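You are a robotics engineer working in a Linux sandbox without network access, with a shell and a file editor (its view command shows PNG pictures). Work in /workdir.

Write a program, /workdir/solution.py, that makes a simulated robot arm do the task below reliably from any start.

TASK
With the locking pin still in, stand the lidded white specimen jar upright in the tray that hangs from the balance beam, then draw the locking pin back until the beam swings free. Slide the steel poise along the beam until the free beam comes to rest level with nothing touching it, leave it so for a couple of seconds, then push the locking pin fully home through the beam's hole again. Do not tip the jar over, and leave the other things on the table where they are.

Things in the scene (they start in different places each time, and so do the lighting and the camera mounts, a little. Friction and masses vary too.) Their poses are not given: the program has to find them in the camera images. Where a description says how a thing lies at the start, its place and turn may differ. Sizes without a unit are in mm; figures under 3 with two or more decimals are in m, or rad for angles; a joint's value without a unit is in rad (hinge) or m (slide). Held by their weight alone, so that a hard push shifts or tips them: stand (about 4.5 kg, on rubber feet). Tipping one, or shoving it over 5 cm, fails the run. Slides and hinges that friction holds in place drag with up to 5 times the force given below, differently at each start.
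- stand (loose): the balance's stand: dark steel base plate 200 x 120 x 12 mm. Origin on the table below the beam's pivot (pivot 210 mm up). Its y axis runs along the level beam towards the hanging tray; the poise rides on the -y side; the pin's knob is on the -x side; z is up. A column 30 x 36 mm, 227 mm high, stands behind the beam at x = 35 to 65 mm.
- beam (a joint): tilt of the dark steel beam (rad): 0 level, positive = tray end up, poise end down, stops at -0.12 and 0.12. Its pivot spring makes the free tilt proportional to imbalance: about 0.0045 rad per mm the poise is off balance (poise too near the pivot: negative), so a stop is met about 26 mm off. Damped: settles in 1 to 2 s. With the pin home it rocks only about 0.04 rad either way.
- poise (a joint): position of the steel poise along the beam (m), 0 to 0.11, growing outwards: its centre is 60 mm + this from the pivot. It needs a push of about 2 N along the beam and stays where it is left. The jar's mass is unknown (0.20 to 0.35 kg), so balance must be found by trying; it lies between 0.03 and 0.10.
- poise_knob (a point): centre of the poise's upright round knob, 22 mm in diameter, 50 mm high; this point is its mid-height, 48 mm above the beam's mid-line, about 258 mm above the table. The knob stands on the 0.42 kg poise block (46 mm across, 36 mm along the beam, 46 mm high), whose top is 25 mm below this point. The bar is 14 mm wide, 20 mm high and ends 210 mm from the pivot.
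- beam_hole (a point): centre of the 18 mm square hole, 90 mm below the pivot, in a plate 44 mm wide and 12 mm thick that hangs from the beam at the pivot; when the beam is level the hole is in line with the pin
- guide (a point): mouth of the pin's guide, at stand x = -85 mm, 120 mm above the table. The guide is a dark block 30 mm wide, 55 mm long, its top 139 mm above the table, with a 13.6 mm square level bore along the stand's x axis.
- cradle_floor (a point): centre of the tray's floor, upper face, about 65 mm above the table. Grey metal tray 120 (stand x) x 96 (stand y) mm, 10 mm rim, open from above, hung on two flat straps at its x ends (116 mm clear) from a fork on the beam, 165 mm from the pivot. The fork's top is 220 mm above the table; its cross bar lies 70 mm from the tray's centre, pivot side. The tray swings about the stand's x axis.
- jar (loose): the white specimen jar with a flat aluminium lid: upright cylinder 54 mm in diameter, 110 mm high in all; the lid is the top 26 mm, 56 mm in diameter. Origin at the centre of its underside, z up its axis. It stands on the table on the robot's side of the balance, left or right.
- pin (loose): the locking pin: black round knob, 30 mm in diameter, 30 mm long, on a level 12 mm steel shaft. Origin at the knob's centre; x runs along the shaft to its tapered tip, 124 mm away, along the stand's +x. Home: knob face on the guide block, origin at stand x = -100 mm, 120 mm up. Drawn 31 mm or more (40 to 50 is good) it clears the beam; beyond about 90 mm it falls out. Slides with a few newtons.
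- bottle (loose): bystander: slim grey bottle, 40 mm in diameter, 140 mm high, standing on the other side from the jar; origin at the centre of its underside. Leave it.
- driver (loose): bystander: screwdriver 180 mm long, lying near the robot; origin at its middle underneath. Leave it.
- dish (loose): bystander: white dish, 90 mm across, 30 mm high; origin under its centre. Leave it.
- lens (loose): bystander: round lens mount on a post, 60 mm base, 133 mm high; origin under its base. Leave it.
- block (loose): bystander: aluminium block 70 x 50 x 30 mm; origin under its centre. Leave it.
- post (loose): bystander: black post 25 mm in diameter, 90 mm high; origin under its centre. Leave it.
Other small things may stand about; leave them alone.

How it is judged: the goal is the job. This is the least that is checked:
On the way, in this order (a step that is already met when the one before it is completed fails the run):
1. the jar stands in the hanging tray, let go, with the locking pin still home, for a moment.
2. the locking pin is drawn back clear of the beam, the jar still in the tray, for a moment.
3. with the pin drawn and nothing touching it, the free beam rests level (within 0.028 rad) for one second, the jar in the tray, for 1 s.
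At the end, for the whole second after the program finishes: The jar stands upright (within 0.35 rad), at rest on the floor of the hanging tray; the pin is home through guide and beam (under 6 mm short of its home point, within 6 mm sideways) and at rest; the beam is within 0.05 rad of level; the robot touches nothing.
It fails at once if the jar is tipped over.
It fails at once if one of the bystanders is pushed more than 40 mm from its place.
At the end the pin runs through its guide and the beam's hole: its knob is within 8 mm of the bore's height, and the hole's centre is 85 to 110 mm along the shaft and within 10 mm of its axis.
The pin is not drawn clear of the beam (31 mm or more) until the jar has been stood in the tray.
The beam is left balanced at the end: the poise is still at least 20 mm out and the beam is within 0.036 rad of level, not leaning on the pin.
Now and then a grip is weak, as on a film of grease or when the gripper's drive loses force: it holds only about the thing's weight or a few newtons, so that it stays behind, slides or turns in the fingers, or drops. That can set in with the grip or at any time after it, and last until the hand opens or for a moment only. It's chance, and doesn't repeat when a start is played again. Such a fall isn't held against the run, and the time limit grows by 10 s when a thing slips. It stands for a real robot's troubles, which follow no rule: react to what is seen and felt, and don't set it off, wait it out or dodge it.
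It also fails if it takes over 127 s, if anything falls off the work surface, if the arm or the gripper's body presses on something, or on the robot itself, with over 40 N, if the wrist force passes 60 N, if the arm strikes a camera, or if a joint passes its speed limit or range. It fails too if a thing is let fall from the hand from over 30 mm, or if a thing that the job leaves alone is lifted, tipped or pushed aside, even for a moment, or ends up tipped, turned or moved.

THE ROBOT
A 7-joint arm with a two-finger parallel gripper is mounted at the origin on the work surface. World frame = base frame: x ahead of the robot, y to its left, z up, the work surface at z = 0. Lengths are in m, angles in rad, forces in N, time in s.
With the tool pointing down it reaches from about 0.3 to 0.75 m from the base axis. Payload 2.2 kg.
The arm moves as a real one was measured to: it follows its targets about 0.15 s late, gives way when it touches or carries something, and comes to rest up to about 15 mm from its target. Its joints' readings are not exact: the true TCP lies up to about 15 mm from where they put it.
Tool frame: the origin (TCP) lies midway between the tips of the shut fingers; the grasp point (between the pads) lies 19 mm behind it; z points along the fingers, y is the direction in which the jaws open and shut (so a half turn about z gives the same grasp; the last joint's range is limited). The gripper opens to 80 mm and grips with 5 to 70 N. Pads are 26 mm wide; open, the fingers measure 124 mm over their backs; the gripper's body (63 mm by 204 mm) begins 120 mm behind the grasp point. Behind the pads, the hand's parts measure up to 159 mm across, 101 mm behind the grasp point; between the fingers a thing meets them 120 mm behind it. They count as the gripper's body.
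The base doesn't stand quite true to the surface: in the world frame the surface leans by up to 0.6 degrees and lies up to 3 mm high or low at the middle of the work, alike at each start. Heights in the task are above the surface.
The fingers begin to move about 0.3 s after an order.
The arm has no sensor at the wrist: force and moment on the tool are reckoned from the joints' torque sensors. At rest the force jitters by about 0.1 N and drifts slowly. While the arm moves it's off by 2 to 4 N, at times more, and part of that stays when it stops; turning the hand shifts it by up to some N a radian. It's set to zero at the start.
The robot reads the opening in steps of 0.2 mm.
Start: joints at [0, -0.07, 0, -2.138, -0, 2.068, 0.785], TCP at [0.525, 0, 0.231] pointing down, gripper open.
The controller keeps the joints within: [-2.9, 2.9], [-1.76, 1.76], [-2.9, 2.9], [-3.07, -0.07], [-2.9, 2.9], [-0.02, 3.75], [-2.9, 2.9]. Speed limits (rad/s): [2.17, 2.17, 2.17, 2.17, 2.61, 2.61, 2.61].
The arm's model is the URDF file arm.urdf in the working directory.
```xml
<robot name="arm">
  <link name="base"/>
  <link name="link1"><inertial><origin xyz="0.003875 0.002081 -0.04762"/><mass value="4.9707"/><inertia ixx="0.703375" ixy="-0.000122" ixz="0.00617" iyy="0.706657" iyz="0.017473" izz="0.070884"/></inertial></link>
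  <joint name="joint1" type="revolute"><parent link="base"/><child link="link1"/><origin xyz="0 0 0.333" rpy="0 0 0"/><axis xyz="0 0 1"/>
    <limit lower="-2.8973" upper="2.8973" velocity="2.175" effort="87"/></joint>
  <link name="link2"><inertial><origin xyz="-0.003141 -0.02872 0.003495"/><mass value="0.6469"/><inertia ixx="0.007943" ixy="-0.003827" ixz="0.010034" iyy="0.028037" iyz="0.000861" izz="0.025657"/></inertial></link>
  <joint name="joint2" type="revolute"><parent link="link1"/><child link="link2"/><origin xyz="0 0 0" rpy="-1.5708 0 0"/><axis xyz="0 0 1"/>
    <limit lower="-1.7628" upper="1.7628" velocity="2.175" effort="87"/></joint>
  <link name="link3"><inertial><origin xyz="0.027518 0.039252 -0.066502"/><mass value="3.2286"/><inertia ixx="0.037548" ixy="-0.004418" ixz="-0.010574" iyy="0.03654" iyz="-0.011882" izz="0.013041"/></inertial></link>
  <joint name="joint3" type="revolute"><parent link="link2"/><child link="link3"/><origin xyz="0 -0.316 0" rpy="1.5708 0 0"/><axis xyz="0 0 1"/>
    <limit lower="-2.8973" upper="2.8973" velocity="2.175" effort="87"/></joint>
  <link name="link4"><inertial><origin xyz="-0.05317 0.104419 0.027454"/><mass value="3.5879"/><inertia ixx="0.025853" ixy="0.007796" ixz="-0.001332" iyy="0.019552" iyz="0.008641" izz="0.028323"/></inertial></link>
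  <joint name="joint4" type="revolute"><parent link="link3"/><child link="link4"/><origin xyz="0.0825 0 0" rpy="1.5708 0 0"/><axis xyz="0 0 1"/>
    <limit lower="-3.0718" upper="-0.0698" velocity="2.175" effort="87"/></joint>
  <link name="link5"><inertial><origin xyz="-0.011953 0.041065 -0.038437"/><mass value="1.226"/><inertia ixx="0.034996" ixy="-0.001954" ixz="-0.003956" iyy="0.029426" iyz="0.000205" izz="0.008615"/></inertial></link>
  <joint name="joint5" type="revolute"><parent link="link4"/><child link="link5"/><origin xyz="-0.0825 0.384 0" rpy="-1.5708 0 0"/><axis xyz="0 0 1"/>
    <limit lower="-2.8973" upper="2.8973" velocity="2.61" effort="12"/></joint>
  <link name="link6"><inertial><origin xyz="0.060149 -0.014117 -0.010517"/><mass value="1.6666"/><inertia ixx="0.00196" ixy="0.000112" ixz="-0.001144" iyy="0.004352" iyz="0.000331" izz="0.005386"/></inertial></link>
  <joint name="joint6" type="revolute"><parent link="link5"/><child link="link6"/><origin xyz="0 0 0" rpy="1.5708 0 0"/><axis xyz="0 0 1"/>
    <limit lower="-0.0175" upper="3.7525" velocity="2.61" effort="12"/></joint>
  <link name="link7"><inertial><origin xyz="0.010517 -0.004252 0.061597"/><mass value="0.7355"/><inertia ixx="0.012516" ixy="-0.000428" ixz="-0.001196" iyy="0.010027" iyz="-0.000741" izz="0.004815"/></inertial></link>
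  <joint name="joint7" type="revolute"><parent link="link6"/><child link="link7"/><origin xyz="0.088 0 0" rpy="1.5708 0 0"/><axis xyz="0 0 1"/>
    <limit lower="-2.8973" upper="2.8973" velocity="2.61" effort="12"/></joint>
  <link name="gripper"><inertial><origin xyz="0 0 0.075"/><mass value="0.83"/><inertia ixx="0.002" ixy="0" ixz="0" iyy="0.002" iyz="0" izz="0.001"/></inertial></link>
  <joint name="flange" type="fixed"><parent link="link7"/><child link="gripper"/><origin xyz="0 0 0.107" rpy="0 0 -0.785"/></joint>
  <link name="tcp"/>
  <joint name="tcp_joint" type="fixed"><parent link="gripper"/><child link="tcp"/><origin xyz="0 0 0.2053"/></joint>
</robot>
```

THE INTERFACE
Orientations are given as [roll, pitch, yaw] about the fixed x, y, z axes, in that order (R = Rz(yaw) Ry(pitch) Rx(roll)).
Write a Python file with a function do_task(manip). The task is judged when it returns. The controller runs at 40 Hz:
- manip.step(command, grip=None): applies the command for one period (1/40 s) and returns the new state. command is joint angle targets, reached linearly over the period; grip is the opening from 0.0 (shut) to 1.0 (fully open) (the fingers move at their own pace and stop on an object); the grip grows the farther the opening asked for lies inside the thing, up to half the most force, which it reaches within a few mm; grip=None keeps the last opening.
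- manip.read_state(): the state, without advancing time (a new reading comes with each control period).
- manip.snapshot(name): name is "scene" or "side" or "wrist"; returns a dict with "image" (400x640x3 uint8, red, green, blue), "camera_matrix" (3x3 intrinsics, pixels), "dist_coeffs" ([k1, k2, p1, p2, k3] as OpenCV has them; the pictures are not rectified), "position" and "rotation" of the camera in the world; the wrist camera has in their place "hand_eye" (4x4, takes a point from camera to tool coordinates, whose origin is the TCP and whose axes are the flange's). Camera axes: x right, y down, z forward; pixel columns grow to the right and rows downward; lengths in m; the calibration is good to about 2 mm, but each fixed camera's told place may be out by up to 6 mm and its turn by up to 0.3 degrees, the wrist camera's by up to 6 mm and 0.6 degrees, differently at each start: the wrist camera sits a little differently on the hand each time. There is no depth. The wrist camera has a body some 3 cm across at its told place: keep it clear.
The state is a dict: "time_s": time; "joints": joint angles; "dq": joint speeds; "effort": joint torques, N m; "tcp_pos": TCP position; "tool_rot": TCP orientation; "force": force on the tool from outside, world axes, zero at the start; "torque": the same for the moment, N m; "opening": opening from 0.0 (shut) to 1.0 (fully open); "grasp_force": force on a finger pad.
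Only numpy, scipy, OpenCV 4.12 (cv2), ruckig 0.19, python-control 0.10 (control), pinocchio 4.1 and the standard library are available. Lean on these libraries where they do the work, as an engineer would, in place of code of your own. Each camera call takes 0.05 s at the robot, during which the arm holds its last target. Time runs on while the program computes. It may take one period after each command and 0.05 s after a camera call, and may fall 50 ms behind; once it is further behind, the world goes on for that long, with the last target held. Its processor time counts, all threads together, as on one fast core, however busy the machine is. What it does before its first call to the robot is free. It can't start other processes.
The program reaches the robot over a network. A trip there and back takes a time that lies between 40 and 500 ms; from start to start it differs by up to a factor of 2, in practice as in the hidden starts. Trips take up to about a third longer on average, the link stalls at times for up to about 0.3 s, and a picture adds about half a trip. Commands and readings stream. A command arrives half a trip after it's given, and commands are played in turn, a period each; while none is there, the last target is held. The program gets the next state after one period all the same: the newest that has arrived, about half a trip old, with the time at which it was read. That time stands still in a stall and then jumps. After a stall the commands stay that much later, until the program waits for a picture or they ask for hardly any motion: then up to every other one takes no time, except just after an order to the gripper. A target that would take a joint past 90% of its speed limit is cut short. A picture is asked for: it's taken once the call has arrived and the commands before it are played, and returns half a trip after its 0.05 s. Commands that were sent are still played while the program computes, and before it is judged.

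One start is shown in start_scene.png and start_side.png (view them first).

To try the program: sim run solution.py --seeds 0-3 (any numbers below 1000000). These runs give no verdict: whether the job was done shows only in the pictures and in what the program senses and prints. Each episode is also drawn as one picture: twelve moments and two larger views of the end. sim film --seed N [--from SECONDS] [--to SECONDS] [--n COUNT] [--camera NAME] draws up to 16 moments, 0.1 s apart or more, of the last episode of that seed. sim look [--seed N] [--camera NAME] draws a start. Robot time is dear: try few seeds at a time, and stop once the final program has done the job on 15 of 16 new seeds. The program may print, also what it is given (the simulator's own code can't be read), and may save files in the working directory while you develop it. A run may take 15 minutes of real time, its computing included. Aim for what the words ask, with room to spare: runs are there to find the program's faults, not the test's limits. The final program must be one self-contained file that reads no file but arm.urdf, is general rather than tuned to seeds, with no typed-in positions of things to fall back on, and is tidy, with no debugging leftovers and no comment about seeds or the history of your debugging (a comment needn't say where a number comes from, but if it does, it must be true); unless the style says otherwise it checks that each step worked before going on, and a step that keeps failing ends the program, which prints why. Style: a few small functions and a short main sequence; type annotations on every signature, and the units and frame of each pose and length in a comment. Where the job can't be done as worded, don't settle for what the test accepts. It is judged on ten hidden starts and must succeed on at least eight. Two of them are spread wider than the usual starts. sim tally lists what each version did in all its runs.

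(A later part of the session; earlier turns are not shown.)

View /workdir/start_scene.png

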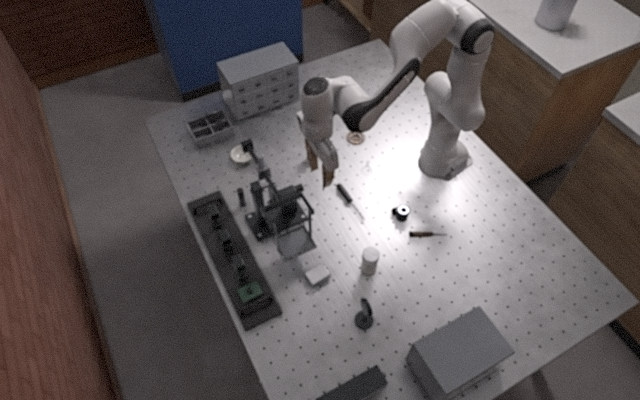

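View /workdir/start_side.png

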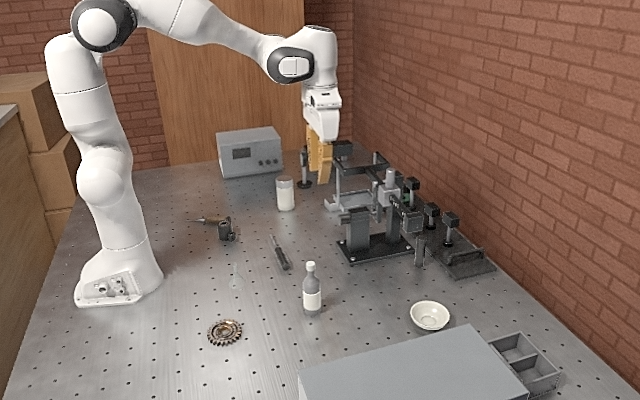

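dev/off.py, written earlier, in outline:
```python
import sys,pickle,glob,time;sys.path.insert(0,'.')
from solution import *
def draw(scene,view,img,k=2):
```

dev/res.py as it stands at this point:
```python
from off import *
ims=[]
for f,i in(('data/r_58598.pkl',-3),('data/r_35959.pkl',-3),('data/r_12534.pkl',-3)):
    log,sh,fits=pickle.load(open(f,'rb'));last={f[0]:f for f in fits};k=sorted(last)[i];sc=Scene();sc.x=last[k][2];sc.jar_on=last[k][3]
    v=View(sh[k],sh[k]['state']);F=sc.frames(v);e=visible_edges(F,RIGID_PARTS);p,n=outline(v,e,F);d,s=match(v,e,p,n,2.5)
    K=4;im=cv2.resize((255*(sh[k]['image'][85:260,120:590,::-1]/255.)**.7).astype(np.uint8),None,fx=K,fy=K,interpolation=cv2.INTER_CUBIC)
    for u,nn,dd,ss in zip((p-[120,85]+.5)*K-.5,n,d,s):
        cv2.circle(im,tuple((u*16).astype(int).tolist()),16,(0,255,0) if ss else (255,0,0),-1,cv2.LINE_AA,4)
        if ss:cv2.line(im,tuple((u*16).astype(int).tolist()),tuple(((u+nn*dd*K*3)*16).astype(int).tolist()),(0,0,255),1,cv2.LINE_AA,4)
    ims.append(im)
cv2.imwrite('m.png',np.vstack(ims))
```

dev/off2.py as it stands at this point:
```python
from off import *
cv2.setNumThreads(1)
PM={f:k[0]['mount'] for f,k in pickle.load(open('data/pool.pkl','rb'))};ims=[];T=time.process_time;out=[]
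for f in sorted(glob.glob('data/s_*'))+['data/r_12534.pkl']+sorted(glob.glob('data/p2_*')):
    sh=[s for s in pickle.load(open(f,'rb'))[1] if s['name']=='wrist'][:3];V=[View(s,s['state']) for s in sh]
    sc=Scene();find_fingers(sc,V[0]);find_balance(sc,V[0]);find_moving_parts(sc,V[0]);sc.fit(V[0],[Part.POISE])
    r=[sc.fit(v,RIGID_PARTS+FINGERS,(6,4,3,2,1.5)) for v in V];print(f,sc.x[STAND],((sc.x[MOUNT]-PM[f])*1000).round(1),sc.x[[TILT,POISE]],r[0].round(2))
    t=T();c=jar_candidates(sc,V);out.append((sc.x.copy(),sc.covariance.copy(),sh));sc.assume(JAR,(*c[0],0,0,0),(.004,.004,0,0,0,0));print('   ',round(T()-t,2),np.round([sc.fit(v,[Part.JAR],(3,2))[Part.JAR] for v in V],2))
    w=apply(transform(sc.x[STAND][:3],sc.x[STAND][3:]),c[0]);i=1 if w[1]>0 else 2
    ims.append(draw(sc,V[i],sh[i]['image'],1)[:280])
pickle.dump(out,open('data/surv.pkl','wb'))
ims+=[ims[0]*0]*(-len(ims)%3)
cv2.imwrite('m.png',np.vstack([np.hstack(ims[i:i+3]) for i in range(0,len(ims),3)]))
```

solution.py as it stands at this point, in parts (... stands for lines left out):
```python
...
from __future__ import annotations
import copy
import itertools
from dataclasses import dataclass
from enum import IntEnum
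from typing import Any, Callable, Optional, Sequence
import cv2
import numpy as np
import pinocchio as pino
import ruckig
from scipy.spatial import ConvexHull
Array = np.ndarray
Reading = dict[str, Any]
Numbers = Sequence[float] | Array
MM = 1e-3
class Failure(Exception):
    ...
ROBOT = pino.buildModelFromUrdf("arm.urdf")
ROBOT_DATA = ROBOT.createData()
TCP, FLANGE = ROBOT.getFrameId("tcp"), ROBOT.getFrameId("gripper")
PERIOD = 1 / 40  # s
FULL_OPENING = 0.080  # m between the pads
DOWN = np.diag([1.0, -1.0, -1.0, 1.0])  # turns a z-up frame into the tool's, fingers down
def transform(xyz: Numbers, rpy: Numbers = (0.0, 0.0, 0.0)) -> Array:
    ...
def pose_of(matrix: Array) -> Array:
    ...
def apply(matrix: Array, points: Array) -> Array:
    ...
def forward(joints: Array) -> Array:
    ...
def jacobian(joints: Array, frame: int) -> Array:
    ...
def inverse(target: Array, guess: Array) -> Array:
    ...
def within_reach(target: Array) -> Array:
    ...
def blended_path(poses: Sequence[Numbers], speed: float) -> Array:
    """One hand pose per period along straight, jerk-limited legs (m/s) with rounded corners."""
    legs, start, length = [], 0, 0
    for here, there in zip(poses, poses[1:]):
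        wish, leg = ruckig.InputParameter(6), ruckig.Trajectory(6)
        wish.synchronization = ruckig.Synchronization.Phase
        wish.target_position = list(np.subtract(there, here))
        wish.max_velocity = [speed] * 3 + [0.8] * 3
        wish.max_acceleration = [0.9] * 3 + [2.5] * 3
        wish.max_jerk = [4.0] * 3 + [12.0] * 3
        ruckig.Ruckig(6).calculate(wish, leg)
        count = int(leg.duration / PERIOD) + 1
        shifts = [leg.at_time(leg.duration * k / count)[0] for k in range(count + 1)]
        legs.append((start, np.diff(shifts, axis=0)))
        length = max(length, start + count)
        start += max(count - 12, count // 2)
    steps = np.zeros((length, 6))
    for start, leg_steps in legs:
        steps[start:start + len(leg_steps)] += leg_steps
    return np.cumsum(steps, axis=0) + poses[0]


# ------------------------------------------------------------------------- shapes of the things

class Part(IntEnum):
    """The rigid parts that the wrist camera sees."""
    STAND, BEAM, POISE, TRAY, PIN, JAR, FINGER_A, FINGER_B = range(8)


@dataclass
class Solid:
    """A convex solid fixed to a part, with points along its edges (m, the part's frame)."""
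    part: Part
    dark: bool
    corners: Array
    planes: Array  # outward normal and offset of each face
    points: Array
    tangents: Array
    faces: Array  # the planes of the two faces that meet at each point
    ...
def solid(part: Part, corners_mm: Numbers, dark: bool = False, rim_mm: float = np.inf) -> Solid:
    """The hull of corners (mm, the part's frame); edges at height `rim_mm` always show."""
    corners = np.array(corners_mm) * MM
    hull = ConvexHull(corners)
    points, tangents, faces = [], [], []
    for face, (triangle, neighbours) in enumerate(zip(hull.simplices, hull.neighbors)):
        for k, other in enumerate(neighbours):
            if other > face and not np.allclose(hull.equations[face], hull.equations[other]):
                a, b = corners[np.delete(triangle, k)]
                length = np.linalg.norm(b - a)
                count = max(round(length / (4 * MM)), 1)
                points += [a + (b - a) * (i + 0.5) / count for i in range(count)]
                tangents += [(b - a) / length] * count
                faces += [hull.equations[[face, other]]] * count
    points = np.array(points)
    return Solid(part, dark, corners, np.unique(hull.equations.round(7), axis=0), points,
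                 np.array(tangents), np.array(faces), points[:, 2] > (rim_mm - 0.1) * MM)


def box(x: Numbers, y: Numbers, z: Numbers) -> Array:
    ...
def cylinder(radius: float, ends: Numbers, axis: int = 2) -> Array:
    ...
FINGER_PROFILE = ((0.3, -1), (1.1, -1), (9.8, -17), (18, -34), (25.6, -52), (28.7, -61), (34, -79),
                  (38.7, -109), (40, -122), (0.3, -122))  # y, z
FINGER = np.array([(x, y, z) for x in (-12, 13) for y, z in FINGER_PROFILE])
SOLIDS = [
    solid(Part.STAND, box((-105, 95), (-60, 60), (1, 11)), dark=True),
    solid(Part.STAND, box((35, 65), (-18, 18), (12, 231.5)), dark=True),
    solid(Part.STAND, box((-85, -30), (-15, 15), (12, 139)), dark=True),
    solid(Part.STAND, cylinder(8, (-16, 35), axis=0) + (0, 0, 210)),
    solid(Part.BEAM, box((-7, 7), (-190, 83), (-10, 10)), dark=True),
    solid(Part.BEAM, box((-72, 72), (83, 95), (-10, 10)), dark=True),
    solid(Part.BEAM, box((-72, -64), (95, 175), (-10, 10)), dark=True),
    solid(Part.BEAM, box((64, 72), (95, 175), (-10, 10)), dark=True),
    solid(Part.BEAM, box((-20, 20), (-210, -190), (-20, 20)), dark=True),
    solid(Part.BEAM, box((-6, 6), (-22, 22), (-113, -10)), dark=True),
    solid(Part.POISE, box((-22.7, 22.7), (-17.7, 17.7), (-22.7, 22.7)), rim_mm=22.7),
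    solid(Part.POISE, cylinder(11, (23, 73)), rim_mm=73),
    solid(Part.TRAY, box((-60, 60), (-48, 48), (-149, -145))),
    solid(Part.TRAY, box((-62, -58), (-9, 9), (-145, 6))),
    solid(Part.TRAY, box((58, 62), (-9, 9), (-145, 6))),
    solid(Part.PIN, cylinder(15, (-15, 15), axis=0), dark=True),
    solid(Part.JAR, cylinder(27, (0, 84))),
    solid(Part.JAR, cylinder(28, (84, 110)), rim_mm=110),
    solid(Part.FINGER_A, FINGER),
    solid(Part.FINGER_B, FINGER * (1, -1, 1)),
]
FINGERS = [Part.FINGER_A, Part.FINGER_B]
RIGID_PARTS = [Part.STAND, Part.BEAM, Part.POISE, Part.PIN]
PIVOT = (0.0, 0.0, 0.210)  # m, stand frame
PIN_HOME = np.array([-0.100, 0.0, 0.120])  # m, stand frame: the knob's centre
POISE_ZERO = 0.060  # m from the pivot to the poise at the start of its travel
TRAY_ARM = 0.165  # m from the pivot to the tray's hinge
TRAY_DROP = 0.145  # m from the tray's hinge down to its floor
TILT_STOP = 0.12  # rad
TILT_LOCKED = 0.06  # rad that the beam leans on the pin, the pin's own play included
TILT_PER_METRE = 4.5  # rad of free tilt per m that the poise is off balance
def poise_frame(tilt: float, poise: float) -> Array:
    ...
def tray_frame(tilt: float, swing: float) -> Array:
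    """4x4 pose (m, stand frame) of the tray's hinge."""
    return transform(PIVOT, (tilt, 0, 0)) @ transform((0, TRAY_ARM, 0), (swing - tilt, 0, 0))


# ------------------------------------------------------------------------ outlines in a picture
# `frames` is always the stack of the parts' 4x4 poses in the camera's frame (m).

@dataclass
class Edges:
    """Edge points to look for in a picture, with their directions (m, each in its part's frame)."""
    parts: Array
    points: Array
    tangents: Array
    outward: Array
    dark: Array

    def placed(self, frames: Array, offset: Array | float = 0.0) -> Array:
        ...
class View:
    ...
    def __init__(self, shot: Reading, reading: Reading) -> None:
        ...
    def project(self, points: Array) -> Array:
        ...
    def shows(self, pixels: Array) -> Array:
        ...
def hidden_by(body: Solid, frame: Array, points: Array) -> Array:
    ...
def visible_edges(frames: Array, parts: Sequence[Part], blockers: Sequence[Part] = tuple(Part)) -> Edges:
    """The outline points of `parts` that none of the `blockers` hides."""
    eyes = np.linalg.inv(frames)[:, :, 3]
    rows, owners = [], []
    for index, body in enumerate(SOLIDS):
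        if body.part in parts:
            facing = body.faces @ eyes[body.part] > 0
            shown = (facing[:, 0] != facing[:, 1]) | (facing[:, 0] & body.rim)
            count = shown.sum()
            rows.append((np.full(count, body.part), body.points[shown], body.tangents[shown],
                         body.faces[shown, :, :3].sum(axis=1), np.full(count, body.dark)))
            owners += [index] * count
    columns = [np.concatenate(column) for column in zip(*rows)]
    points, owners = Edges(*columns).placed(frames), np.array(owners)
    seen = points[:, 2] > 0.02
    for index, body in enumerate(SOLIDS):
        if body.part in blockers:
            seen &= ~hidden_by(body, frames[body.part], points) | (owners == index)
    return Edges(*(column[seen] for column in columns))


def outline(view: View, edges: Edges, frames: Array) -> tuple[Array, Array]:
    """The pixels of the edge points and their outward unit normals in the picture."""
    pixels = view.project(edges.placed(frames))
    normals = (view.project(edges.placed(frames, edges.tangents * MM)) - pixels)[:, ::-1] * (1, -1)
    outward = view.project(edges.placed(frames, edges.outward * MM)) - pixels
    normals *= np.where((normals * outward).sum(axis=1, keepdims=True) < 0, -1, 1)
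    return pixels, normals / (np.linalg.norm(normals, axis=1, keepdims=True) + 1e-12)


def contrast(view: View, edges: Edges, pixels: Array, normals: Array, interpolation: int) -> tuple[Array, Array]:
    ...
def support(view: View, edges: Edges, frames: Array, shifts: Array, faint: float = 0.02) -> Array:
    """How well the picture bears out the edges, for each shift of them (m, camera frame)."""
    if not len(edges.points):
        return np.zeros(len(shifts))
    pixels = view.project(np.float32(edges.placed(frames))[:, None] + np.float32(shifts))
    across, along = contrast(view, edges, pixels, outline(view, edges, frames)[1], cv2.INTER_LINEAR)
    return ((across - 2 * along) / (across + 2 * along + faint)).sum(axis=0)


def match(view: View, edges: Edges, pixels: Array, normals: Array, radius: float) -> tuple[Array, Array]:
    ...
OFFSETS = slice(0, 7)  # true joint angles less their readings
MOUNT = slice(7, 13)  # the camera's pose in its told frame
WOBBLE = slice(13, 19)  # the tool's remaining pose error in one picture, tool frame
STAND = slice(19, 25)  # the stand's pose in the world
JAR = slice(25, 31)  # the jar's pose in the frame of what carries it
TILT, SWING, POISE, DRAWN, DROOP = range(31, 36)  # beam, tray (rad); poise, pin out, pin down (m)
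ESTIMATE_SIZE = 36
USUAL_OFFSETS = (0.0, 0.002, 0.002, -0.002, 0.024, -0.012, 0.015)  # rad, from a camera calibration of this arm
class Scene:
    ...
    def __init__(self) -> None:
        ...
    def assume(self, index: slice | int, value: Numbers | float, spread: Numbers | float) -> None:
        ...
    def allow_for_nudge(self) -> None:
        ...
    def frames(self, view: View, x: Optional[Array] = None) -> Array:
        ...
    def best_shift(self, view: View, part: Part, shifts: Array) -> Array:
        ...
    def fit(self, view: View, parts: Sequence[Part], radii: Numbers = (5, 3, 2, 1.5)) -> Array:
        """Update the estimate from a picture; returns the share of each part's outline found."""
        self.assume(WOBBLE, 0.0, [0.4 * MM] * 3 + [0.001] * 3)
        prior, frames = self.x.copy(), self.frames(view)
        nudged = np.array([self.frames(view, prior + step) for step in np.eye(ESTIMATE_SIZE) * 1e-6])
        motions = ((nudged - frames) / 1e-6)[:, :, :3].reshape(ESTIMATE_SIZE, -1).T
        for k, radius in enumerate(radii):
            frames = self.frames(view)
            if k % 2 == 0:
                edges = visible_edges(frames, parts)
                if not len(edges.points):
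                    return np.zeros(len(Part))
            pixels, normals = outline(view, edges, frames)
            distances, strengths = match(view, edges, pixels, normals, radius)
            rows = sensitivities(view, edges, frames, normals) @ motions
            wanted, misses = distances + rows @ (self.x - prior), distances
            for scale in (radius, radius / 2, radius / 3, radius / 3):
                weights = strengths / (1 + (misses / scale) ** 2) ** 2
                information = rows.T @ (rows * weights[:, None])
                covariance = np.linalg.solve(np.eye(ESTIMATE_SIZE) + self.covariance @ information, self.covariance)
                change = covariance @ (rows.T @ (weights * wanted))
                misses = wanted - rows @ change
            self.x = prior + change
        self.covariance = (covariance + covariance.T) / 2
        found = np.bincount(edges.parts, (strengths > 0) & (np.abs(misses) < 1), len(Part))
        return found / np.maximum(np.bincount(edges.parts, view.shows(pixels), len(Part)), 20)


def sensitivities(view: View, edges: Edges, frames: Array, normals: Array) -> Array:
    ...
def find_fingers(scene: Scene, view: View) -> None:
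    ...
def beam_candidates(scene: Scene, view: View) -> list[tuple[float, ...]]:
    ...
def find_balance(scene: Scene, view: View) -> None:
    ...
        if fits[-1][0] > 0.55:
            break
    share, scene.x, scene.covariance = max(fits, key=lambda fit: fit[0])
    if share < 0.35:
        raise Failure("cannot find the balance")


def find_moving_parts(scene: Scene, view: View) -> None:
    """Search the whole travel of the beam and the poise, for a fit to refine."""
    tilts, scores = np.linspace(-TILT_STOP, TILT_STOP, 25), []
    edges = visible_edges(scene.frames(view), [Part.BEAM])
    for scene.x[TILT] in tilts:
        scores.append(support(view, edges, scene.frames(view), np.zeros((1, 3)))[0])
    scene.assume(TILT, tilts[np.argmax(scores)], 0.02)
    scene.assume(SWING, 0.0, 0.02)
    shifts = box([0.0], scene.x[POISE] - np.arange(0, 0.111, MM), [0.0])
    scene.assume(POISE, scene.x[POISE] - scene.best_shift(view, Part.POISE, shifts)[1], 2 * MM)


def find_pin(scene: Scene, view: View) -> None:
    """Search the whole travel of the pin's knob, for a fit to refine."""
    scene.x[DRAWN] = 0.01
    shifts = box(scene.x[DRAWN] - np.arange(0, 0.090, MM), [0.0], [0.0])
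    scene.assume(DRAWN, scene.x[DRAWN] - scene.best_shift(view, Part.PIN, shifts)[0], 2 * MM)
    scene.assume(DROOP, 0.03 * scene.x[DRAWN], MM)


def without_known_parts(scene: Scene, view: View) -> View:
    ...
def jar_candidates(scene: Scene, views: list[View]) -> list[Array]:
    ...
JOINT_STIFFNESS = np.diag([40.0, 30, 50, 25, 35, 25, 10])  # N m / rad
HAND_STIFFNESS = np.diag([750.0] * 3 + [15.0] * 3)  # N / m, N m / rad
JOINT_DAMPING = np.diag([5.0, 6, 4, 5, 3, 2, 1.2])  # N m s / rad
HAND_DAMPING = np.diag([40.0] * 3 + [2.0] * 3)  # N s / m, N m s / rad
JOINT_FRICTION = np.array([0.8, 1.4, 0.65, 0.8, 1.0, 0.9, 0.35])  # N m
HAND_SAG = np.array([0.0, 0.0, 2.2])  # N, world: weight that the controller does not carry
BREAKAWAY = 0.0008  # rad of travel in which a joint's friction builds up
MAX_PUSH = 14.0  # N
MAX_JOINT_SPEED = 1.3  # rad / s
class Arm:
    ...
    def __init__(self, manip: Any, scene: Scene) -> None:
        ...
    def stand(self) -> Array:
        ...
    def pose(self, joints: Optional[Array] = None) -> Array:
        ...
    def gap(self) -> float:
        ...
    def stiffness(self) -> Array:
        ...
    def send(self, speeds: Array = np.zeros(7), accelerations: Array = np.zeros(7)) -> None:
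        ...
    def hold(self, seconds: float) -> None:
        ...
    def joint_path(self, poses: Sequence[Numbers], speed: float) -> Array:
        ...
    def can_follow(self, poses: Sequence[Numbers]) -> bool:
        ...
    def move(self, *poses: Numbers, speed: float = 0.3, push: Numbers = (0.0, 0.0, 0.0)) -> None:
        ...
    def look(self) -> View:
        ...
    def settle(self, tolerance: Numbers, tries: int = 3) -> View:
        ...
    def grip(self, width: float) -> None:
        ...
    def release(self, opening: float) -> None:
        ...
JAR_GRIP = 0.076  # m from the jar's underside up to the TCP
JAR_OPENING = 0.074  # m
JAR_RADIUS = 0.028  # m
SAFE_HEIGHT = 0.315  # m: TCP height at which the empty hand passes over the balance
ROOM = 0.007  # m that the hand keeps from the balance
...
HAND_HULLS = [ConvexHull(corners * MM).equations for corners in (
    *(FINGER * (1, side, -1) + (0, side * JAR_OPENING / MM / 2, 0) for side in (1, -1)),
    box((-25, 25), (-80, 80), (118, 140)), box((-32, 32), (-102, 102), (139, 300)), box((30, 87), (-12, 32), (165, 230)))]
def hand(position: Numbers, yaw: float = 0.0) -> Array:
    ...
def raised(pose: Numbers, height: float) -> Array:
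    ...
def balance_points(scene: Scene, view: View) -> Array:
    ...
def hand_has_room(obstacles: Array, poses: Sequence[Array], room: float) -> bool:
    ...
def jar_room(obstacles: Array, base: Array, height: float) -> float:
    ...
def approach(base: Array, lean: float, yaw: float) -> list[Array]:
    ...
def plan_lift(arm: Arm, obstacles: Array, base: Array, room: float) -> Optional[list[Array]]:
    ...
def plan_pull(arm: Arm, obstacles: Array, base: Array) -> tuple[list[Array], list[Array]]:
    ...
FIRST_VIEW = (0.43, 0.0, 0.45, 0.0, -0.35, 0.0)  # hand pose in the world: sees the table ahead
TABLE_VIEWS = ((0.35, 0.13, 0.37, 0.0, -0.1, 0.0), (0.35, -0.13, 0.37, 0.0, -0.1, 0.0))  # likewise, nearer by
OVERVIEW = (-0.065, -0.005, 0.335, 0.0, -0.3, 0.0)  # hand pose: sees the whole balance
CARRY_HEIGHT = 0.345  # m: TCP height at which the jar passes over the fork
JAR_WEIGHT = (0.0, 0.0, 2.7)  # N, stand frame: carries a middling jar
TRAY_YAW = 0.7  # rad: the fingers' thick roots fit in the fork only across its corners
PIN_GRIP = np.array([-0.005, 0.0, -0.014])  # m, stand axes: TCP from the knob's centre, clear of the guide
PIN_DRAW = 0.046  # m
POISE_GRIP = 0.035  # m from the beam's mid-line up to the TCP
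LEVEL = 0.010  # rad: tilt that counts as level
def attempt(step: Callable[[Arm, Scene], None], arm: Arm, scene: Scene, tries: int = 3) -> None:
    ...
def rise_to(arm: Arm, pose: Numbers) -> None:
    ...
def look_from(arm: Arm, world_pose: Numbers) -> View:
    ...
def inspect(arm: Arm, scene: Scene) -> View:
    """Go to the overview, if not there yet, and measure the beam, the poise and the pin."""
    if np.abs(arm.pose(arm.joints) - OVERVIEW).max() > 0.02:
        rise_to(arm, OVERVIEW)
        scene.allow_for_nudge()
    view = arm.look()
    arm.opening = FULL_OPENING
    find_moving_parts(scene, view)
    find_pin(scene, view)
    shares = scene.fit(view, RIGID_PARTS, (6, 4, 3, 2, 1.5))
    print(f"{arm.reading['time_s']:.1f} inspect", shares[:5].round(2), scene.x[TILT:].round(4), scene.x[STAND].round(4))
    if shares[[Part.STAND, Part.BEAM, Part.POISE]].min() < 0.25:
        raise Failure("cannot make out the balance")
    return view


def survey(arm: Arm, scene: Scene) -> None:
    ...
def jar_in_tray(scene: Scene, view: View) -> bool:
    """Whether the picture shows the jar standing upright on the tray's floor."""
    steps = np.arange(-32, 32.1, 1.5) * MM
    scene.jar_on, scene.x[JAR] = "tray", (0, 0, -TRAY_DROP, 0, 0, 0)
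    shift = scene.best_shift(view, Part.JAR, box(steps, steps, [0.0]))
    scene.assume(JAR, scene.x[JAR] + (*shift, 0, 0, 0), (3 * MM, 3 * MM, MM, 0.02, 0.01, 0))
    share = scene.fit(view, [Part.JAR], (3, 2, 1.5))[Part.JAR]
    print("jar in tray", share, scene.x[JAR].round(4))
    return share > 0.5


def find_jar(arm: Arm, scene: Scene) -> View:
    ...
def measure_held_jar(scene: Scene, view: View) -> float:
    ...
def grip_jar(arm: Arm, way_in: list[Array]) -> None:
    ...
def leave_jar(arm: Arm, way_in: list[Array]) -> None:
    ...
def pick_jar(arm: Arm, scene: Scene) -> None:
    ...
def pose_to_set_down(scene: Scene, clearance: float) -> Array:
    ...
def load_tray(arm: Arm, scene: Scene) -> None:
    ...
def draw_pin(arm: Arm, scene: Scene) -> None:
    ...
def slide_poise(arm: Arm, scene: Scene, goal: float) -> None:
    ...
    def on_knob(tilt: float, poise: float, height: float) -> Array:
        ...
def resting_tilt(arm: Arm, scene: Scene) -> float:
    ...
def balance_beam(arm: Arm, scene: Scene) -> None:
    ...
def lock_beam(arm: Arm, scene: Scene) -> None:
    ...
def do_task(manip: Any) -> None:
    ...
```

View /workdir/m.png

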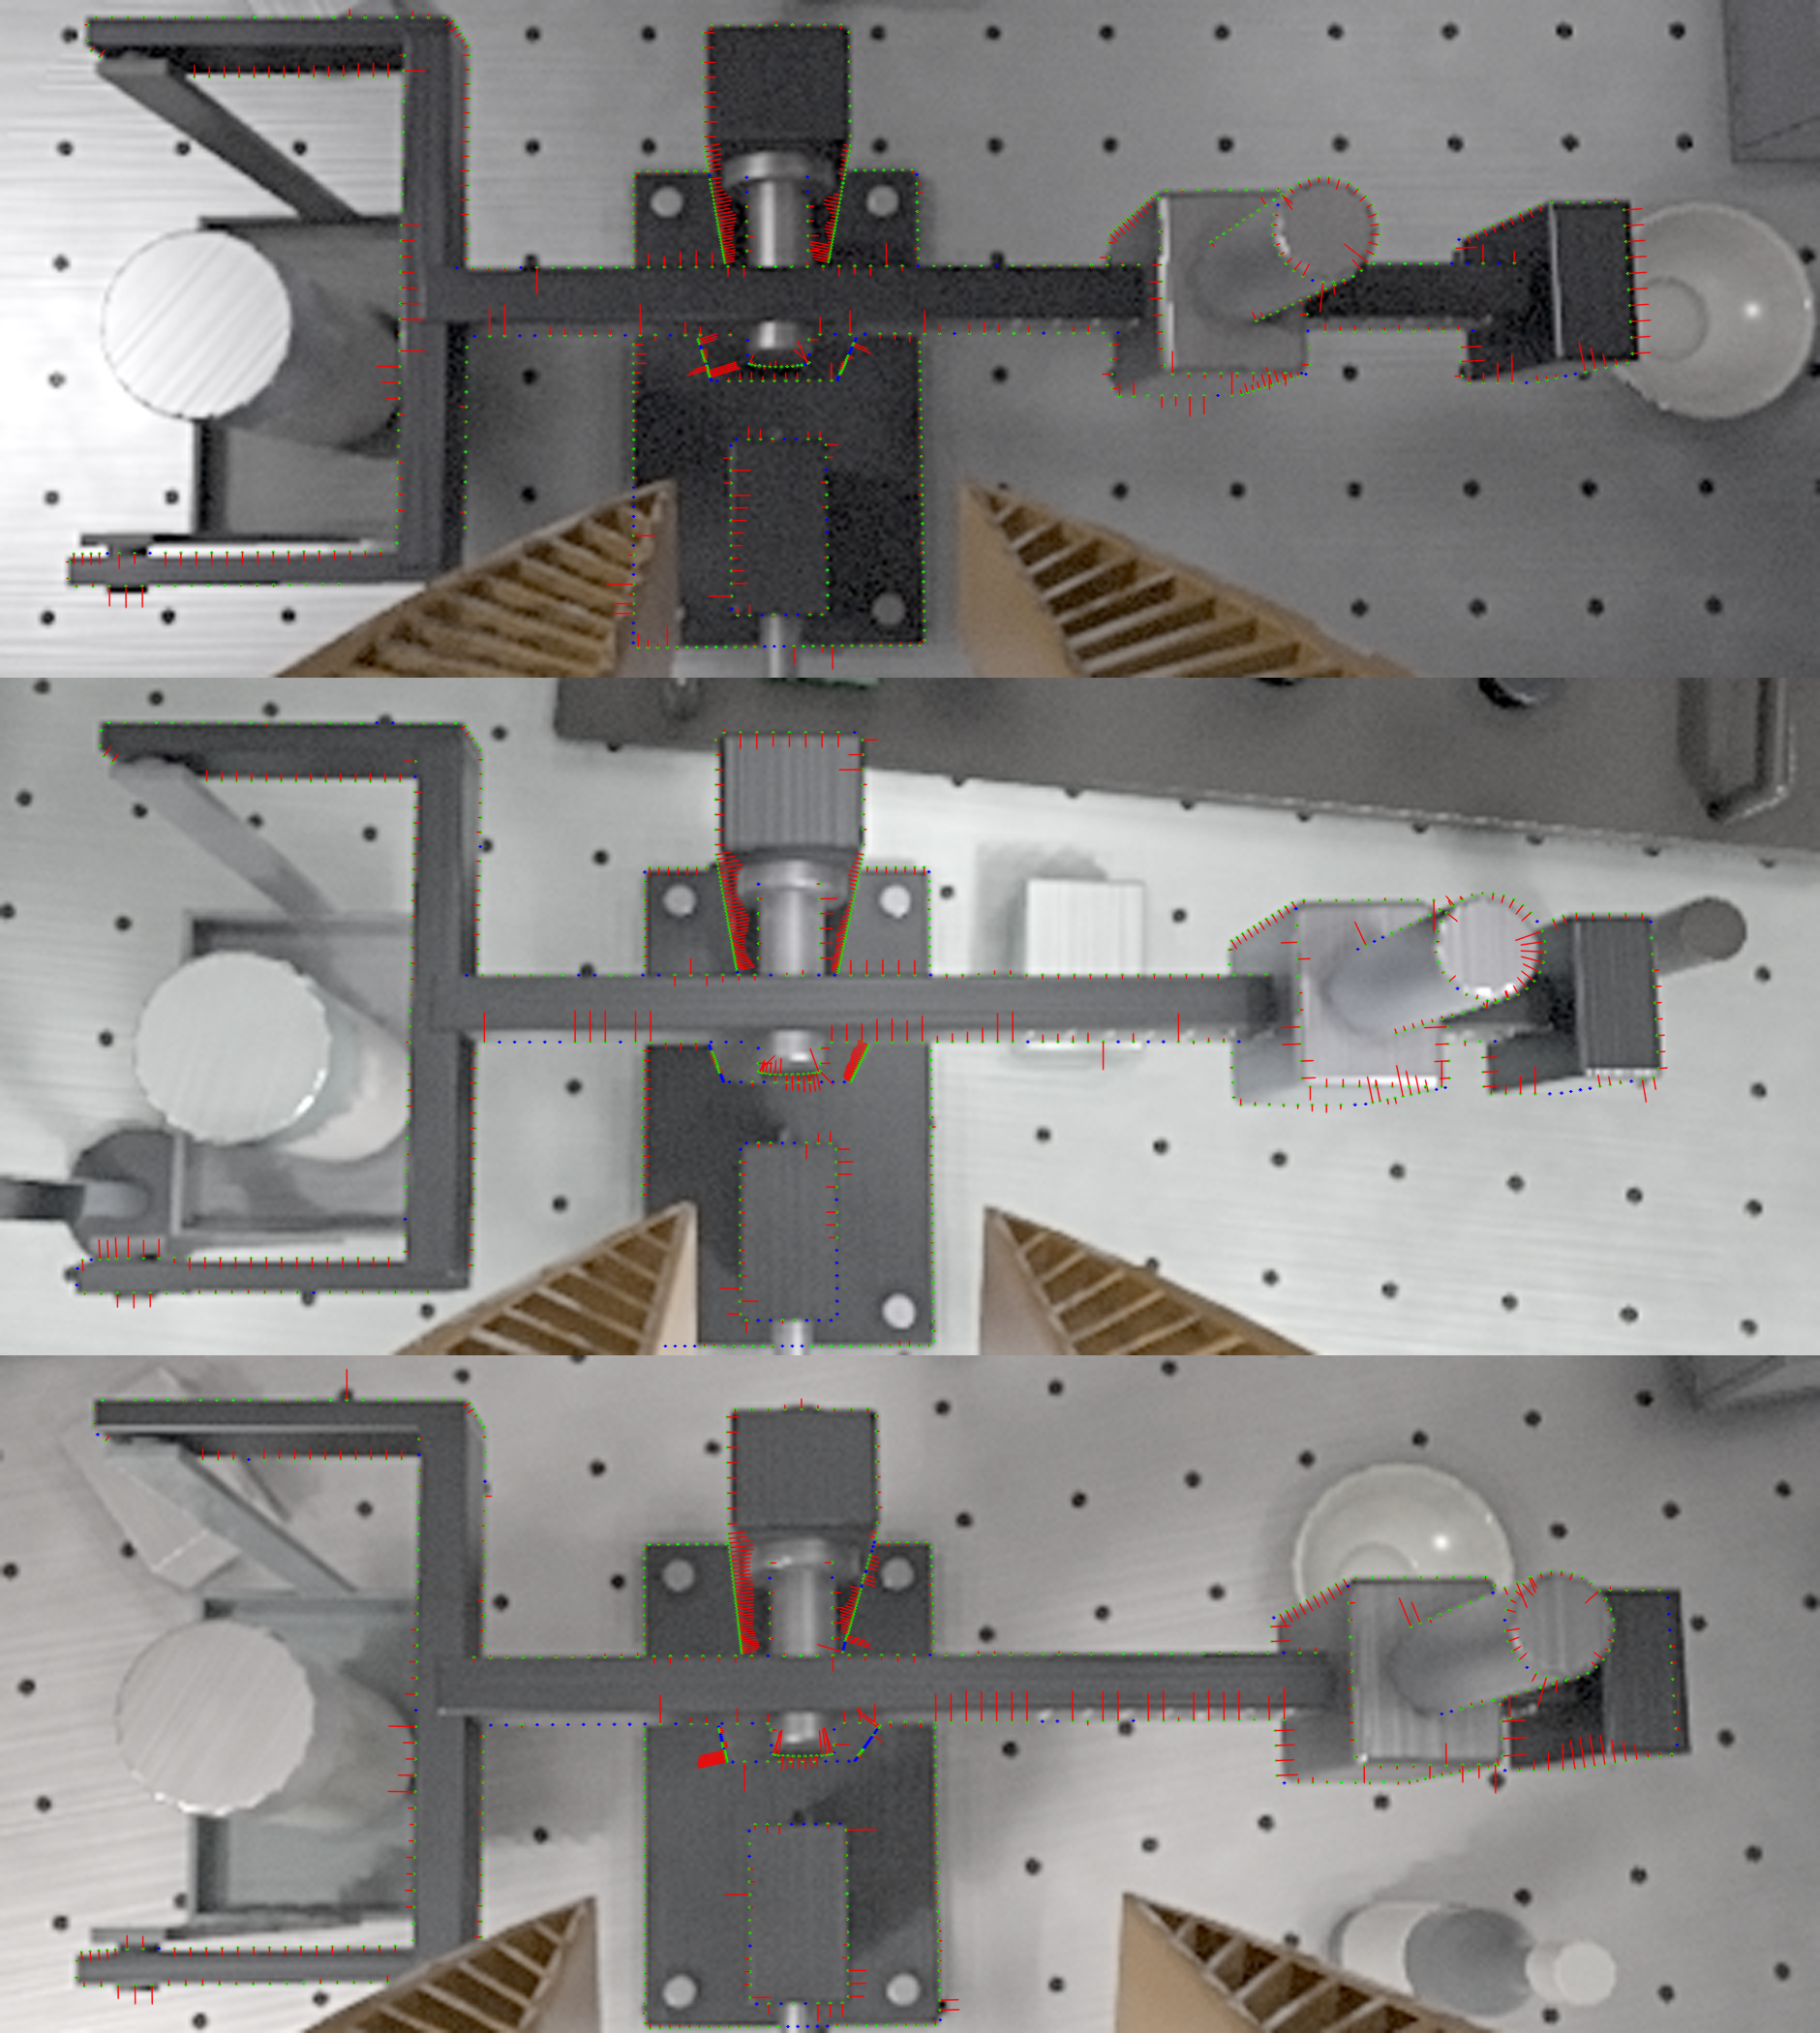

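```bash
cd /workdir; cp solution.py dev/v2.py; python - <<'E'
s=open('solution.py').read()
def rep(a,b,new):
    global s
    i=s.index(a);j=s.index(b,i) if b else len(s);s=s[:i]+new+s[j:]
def sub(a,b):
    global s
    assert s.count(a)==1,(a,s.count(a));s=s.replace(a,b)
sub("tangents += [(b - a) / length] * count","tangents += [(b - a) / count] * count")
sub('''                length = np.linalg.norm(b - a)
                count = max(round(length / (4 * MM)), 1)
''','''                count = max(round(np.linalg.norm(b - a) / EDGE_STEP), 1)
''')
sub("class Part(IntEnum)","EDGE_STEP = 4 * MM  # m between the points along an edge\n\n\nclass Part(IntEnum)")
sub('''    tangents: Array
    faces''','''    tangents: Array  # the piece of edge that each point stands for
    faces''')
sub('''    outward: Array
    dark: Array
''','''    outward: Array
    dark: Array
    weights: Array  # small where the edge is seen end on
''')
sub('''            count = shown.sum()
            rows.append((np.full(count, body.part), body.points[shown], body.tangents[shown],
                         body.faces[shown, :, :3].sum(axis=1), np.full(count, body.dark)))
''','''            count, rays = shown.sum(), body.points[shown] - eyes[body.part, :3]
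            widths = np.linalg.norm(np.cross(body.tangents[shown], rays), axis=1) / np.linalg.norm(rays, axis=1)
            rows.append((np.full(count, body.part), body.points[shown], body.tangents[shown],
                         body.faces[shown, :, :3].sum(axis=1), np.full(count, body.dark), widths / EDGE_STEP))
''')
sub("edges.tangents * MM","edges.tangents / 4")
sub("return ((across - 2 * along) / (across + 2 * along + faint)).sum(axis=0)","return np.float32(edges.weights) @ ((across - 2 * along) / (across + 2 * along + faint))")
sub("weights = strengths / (1","weights = edges.weights * strengths / (1")
sub('''        found = np.bincount(edges.parts, (strengths > 0) & (np.abs(misses) < 1), len(Part))
        return found / np.maximum(np.bincount(edges.parts, view.shows(pixels), len(Part)), 20)''','''        shown = edges.weights * view.shows(pixels)
        found = np.bincount(edges.parts, shown * (strengths > 0) * (np.abs(misses) < 1), len(Part))
        return found / np.maximum(np.bincount(edges.parts, shown, len(Part)), 15)''')
rep("def find_moving_parts","def find_pin",'''def find_tilt(scene: Scene, view: View) -> None:
    """Search the beam's whole swing, for a fit to refine."""
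    tilts, scores = np.linspace(-TILT_STOP, TILT_STOP, 31), []
    edges = visible_edges(scene.frames(view), [Part.BEAM])
    for scene.x[TILT] in tilts:
        scores.append(support(view, edges, scene.frames(view), np.zeros((1, 3)))[0])
    scene.assume(TILT, tilts[np.argmax(scores)], 0.02)


def find_poise(scene: Scene, view: View) -> None:
    """Search the poise's whole travel, for a fit to refine."""
    shifts = box([0.0], scene.x[POISE] - np.arange(0, 0.111, MM), [0.0])
    scene.assume(POISE, scene.x[POISE] - scene.best_shift(view, Part.POISE, shifts)[1], 2 * MM)


''')
sub("    find_moving_parts(scene, view)\n    find_pin(scene, view)","    for find in (find_tilt, find_poise, find_pin):\n        find(scene, view)")
sub('''    shift = scene.best_shift(view, Part.JAR, box(steps, steps, [0.0]))
''','''    scene.assume(SWING, 0.0, 0.02)
    shift = scene.best_shift(view, Part.JAR, box(steps, steps, [0.0]))
''')
open('solution.py','w').write(s)
E
cat > dev/t3.py <<'E'
from off import *
for f in ('data/r_58598.pkl','data/r_35959.pkl','data/r_12534.pkl'):
    log,sh,fits=pickle.load(open(f,'rb'));last={f[0]:f for f in fits};print(f)
    for k,s in enumerate(sh):
        v=View(s,s['state']);sc=Scene();L=last[max(j for j in last if j<=k)];sc.x=L[2].copy();sc.jar_on=L[3];sc.assume(OFFSETS,sc.x[OFFSETS],.0005);sc.assume(STAND,sc.x[STAND],[.0005]*3+[.002]*3)
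        hp=pose_of(np.linalg.solve(transform(sc.x[STAND][:3],sc.x[STAND][3:]),forward(v.joints+sc.x[OFFSETS])@DOWN))
        if .045<v.opening<.056 and s['state']['grasp_force']>5 and abs(hp[4])<.1:
            sc.jar_on='hand';sc.x[JAR]=(0,0,-JAR_GRIP-.01,0,0,0);shifts=box(np.arange(-10,10.1,1)*MM,[-MM,0,MM],np.arange(-26,18.1,1)*MM);F=sc.frames(v)
            S=support(v,visible_edges(F,[Part.JAR]),F,shifts@F[Part.JAR,:3,:3].T);far=np.abs(shifts[:,2]-shifts[S.argmax(),2])>.007
            print(k,'held',shifts[S.argmax()]+sc.x[JAR][:3],S.max().round(1),S[far].max().round(1),end=' ');measure_held_jar(sc,v)
            if hp[2]>.12: find_tilt(sc,v);print('   tilt',sc.x[TILT],sc.fit(v,RIGID_PARTS)[:2],sc.x[TILT])
        elif v.opening<.025 and hp[2]>.2:
            sc.assume(TILT,hp[3],.02);sc.assume(POISE,-hp[1]-.06,.002);r=sc.fit(v,RIGID_PARTS);print(k,'grip',hp[[1,3]],r[:3],sc.x[[TILT,POISE]])
        elif abs(hp[4]+.3)<.02:
            for fn in(find_tilt,find_poise,find_pin):fn(sc,v)
            r=sc.fit(v,RIGID_PARTS,(6,4,3,2,1.5));print(k,'over',r[:5],sc.x[[TILT,POISE,DRAWN]],L[2][TILT].round(4))
E
export OMP_NUM_THREADS=1 OPENBLAS_NUM_THREADS=1; python dev/t3.py; sed -i 's/find_moving_parts(sc,V\[0\])/find_tilt(sc,V[0]);find_poise(sc,V[0])/' dev/off2.py; python dev/off2.py | grep -v "^data"
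```

```text
data/r_58598.pkl
1 over [0.7822 0.6501 0.8416 0.     0.5325] [0.0494 0.0155 0.0002] 0.0496
2 over [0.7383 0.6248 0.8149 0.     0.5324] [0.0502 0.0155 0.0002] 0.0507
13 held [-0.003  0.    -0.079] 24.7 16.8 held 0.65 [-0.0026  0.     -0.0805 -0.0014 -0.0078  0.    ] 0.0531
14 held [-0.001  0.    -0.076] 24.8 14.9 held 0.81 [-0.0014  0.0002 -0.0773  0.0005  0.0007  0.    ] 0.0531
15 held [-0.002  0.    -0.079] 30.1 20.5 held 0.82 [-0.0014  0.0003 -0.0783  0.0018 -0.0062  0.    ] 0.0531
   tilt 0.07200000000000001 [0.6769 0.7049] 0.07330580753258054
16 held [-0.002  0.    -0.079] 23.1 14.0 held 0.85 [-0.0017  0.0003 -0.0784  0.0017 -0.0035  0.    ] 0.0531
   tilt 0.07200000000000001 [0.667  0.7307] 0.06964663446658496
17 over [0.8274 0.692  0.7674 0.     0.5547] [-0.0591  0.0154  0.    ] -0.0532
21 over [0.839  0.7493 0.7225 0.     0.6889] [-0.1212  0.0155  0.0478] -0.1159
22 over [0.806  0.7049 0.7415 0.     0.5649] [-0.1189  0.0156  0.0477] -0.1121
23 over [0.8295 0.7025 0.7259 0.     0.5128] [-0.1152  0.0157  0.0479] -0.1121
25 grip [-0.0716 -0.1177] [0.7812 0.7841 0.5029] [-0.1147  0.012 ]
26 grip [-0.1158  0.0267] [0.7287 0.7445 0.6117] [0.0307 0.0543]
27 grip [-0.1294 -0.0005] [0.7155 0.6511 0.5477] [0.0072 0.0686]
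28 over [0.7604 0.6527 0.7278 0.     0.7111] [0.0783 0.0669 0.0474] 0.0819
29 over [0.7201 0.6297 0.7228 0.     0.6824] [0.079  0.0669 0.0474] 0.0815
31 grip [-0.1305  0.0773] [0.7638 0.5892 0.6602] [0.0884 0.0686]
32 grip [-0.1237 -0.0334] [0.7379 0.687  0.6448] [-0.0299  0.0648]
33 grip [-0.1104 -0.0066] [0.7369 0.7015 0.6567] [-0.0045  0.0505]
34 grip [-0.1099 -0.0047] [0.7137 0.724  0.6919] [-0.0026  0.0499]
35 over [0.7896 0.7096 0.7812 0.     0.7139] [0.0022 0.0502 0.0478] 0.0064
36 over [0.7234 0.7045 0.7581 0.     0.6516] [0.0025 0.0503 0.0477] 0.01
37 over [0.7974 0.6979 0.7937 0.     0.6669] [0.0026 0.0503 0.0477] 0.0055
39 over [0.7757 0.6688 0.7481 0.     0.5761] [ 0.0073  0.05   -0.0007] 0.016
data/r_35959.pkl
1 over [0.7617 0.7299 0.7639 0.     0.6733] [0.0552 0.0097 0.0002] 0.0561
2 over [0.7846 0.7098 0.7984 0.     0.6957] [0.0548 0.0097 0.0002] 0.0562
7 held [-0.001  0.    -0.077] 19.3 12.4 held 0.72 [-0.0019 -0.0002 -0.0778  0.0017  0.005   0.    ] 0.0539
8 held [-0.002 -0.001 -0.098] 18.1 13.6 held 0.69 [-0.0028 -0.0005 -0.0993  0.0011  0.006   0.    ] 0.0531
14 held [-0.001  0.    -0.078] 18.8 11.4 held 0.74 [-0.0014 -0.0001 -0.0785  0.0016  0.0046  0.    ] 0.0521
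15 held [-0.001  0.    -0.078] 17.1 11.5 held 0.73 [-0.0009 -0.0003 -0.0783  0.0014  0.001   0.    ] 0.0521
16 held [-0.002  0.    -0.079] 13.3 7.6 held 0.59 [-0.0008 -0.0006 -0.0797  0.0022 -0.0117  0.    ] 0.0521
   tilt 0.07200000000000001 [0.8972 0.7357] 0.07065506556364337
17 held [-0.003 -0.001 -0.081] 11.4 7.7 held 0.68 [-0.0011 -0.0006 -0.0801  0.0019 -0.0099  0.    ] 0.0521
   tilt 0.064 [0.8246 0.6763] 0.057487464672337285
18 over [0.7521 0.7261 0.6469 0.     0.5832] [-0.0638  0.0095  0.0001] -0.0647
22 over [0.8071 0.7498 0.7414 0.     0.4799] [-0.126   0.0092  0.0472] -0.1264
23 over [0.7999 0.7449 0.7273 0.     0.48  ] [-0.126   0.0092  0.0472] -0.1265
24 over [0.8011 0.7501 0.7258 0.     0.48  ] [-0.1251  0.0092  0.0472] -0.1257
26 grip [-0.0647 -0.1309] [0.7634 0.8421 0.546 ] [-0.1208  0.005 ]
27 grip [-0.1266  0.0019] [0.7172 0.6919 0.6207] [0.0035 0.0662]
28 grip [-0.128  -0.0027] [0.7254 0.6685 0.6839] [0.0017 0.0674]
29 over [0.7567 0.7563 0.7172 0.     0.4747] [-0.0499  0.0689  0.0488] -0.0501
30 over [0.7236 0.7544 0.7233 0.     0.4747] [-0.0503  0.069   0.0488] -0.0505
32 grip [-0.1269 -0.0573] [0.7806 0.734  0.6441] [-0.0438  0.0677]
33 grip [-0.1384  0.0032] [0.7145 0.6876 0.6604] [0.017  0.0778]
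34 grip [-0.1398 -0.0015] [0.7105 0.7104 0.6315] [0.0167 0.0792]
35 over [0.7371 0.7229 0.7553 0.     0.4747] [0.0021 0.0798 0.0487] 0.0038
36 over [0.7056 0.7078 0.7124 0.     0.4873] [0.0013 0.0799 0.0488] 0.0027
37 over [0.7745 0.7172 0.7123 0.     0.4872] [0.0025 0.0799 0.0489] 0.0036
39 over [0.7944 0.651  0.7128 0.     0.6956] [ 0.003   0.08   -0.0004] 0.0038
data/r_12534.pkl
5 held [ 0.001  0.    -0.077] 21.0 14.0 held 0.76 [ 0.001  -0.0002 -0.0773  0.0008  0.0001  0.    ] 0.0529
6 held [ 0.001  0.    -0.077] 23.8 16.6 held 0.84 [ 0.0015  0.     -0.077   0.0022 -0.0042  0.    ] 0.0529
7 held [ 0.002  0.    -0.075] 19.1 12.8 held 0.74 [ 0.0019  0.0005 -0.0777  0.0009 -0.0125  0.    ] 0.0529
   tilt 0.055999999999999994 [0.7925 0.6842] 0.06227981493453383
8 held [ 0.     0.    -0.081] 14.2 9.8 held 0.66 [ 0.0011  0.0003 -0.0788  0.0014 -0.0105  0.    ] 0.0529
   tilt 0.064 [0.8017 0.7483] 0.06866436721264649
9 over [0.8052 0.6973 0.7042 0.     0.6517] [-0.0614  0.0176  0.    ] -0.0518
13 over [0.7862 0.7734 0.6886 0.     0.4616] [-0.1249  0.0174  0.052 ] -0.1164
15 grip [-0.0737 -0.1217] [0.7187 0.8174 0.472 ] [-0.1207  0.0139]
16 grip [-0.1201  0.0191] [0.6834 0.7763 0.6815] [0.0221 0.0588]
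17 grip [-0.1331 -0.0044] [0.6748 0.6982 0.6784] [0.0035 0.0724]
18 grip [-0.1329 -0.0038] [0.6641 0.717  0.6856] [0.0027 0.0724]
19 grip [-0.1329 -0.0037] [0.6973 0.6892 0.6289] [0.0039 0.0724]
20 grip [-0.1328 -0.0035] [0.6568 0.7467 0.6861] [0.0028 0.0724]
21 over [0.7419 0.7439 0.7184 0.     0.4709] [-0.0742  0.0722  0.0495] -0.0664
22 over [0.7885 0.7451 0.7724 0.     0.4984] [-0.0729  0.0719  0.0497] -0.0649
24 grip [-0.13   -0.0705] [0.6933 0.7407 0.4857] [-0.0639  0.0704]
25 grip [-0.1351  0.0196] [0.6164 0.6648 0.64  ] [0.0229 0.0742]
26 grip [-0.1487 -0.0056] [0.6499 0.7343 0.66  ] [0.0003 0.0883]
27 grip [-0.1485 -0.0048] [0.6241 0.7258 0.6532] [0.     0.0883]
28 grip [-0.1485 -0.0047] [0.6599 0.7242 0.6594] [0.0028 0.0882]
29 grip [-0.1484 -0.0046] [0.6663 0.7101 0.6789] [0.0028 0.0882]
30 over [0.7611 0.7195 0.6799 0.     0.3658] [0.0082 0.0882 0.0525] 0.011
31 over [0.7862 0.738  0.6656 0.     0.4762] [0.0092 0.0881 0.0497] 0.0103
32 over [0.7961 0.7498 0.6477 0.     0.4627] [0.009  0.0881 0.0497] 0.0101
34 over [0.7918 0.7437 0.647  0.     0.6521] [ 0.007   0.0879 -0.0002] 0.0086
23.8 [-0.008 -0.422] 7.1 [-0.01   0.202] 6.6 [0.014 0.283] 
    1.11 [0.59 0.71 0.61]
29.7 [-0.319  0.442] 4.8 [0.008 0.244] 4.7 [-0.031  0.181] 
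    1.57 [0.74 0.66 1.  ]
28.4 [-0.136  0.358] 8.1 [0.065 0.472] 5.0 [-0.139  0.292] 
    1.24 [0.   0.62 0.59]
25.0 [-0.181  0.418] 12.4 [-0.073  0.496] 7.9 [0.023 0.304] 
    1.53 [0.57 0.69 0.88]
20.8 [-0.29   0.415] 8.1 [-0.29 -0.2 ] 7.8 [-0.133 -0.263] 
    1.46 [0.   0.71 0.77]
29.8 [-0.124 -0.317] 7.3 [0.041 0.436] 4.8 [-0.337  0.184] 
    0.98 [0.62 0.72 0.79]
30.8 [-0.178  0.31 ] 8.6 [-0.244 -0.206] 7.2 [-0.076 -0.269] 
    1.54 [0.74 0.76 0.81]
20.8 [-0.172  0.307] 11.6 [-0.337  0.244] 6.8 [-0.091  0.031] 
    1.27 [0.   0.75 0.82]
43.8 [-0.208  0.187] 29.6 [-0.073  0.37 ] 7.4 [0.017 0.232] 
    1.37 [0.92 0.52 0.7 ]
27.4 [-0.001 -0.143] 6.7 [-0.265  0.247] 5.3 [ 0.053 -0.236] 
    0.97 [0.88 0.85 0.76]
35.6 [-0.058 -0.17 ] 9.0 [0.062 0.511] 7.6 [-0.271  0.343] 
    0.89 [0.61 0.93 0.64]
23.8 [-0.253  0.418] 5.5 [-0.097 -0.035] 4.4 [ 0.053 -0.239] 
    1.15 [0.   0.79 0.73]
19.9 [-0.175  0.28 ] 11.9 [-0.001  0.559] 9.4 [-0.019  0.484] 
    1.05 [0.35 0.56 0.73]
23.5 [-0.19  0.01] 8.7 [-0.16  -0.524] 6.2 [-0.445 -0.362] 
    1.55 [0.82 0.5  0.58]
18.9 [-0.268 -0.269] 9.3 [-0.148  0.385] 6.2 [-0.146  0.442] 
    1.65 [0.   0.88 0.71]
27.4 [-0.205 -0.389] 7.3 [-0.04  -0.329] 5.9 [-0.202  0.295] 
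    1.52 [0.66 0.   0.44]
```

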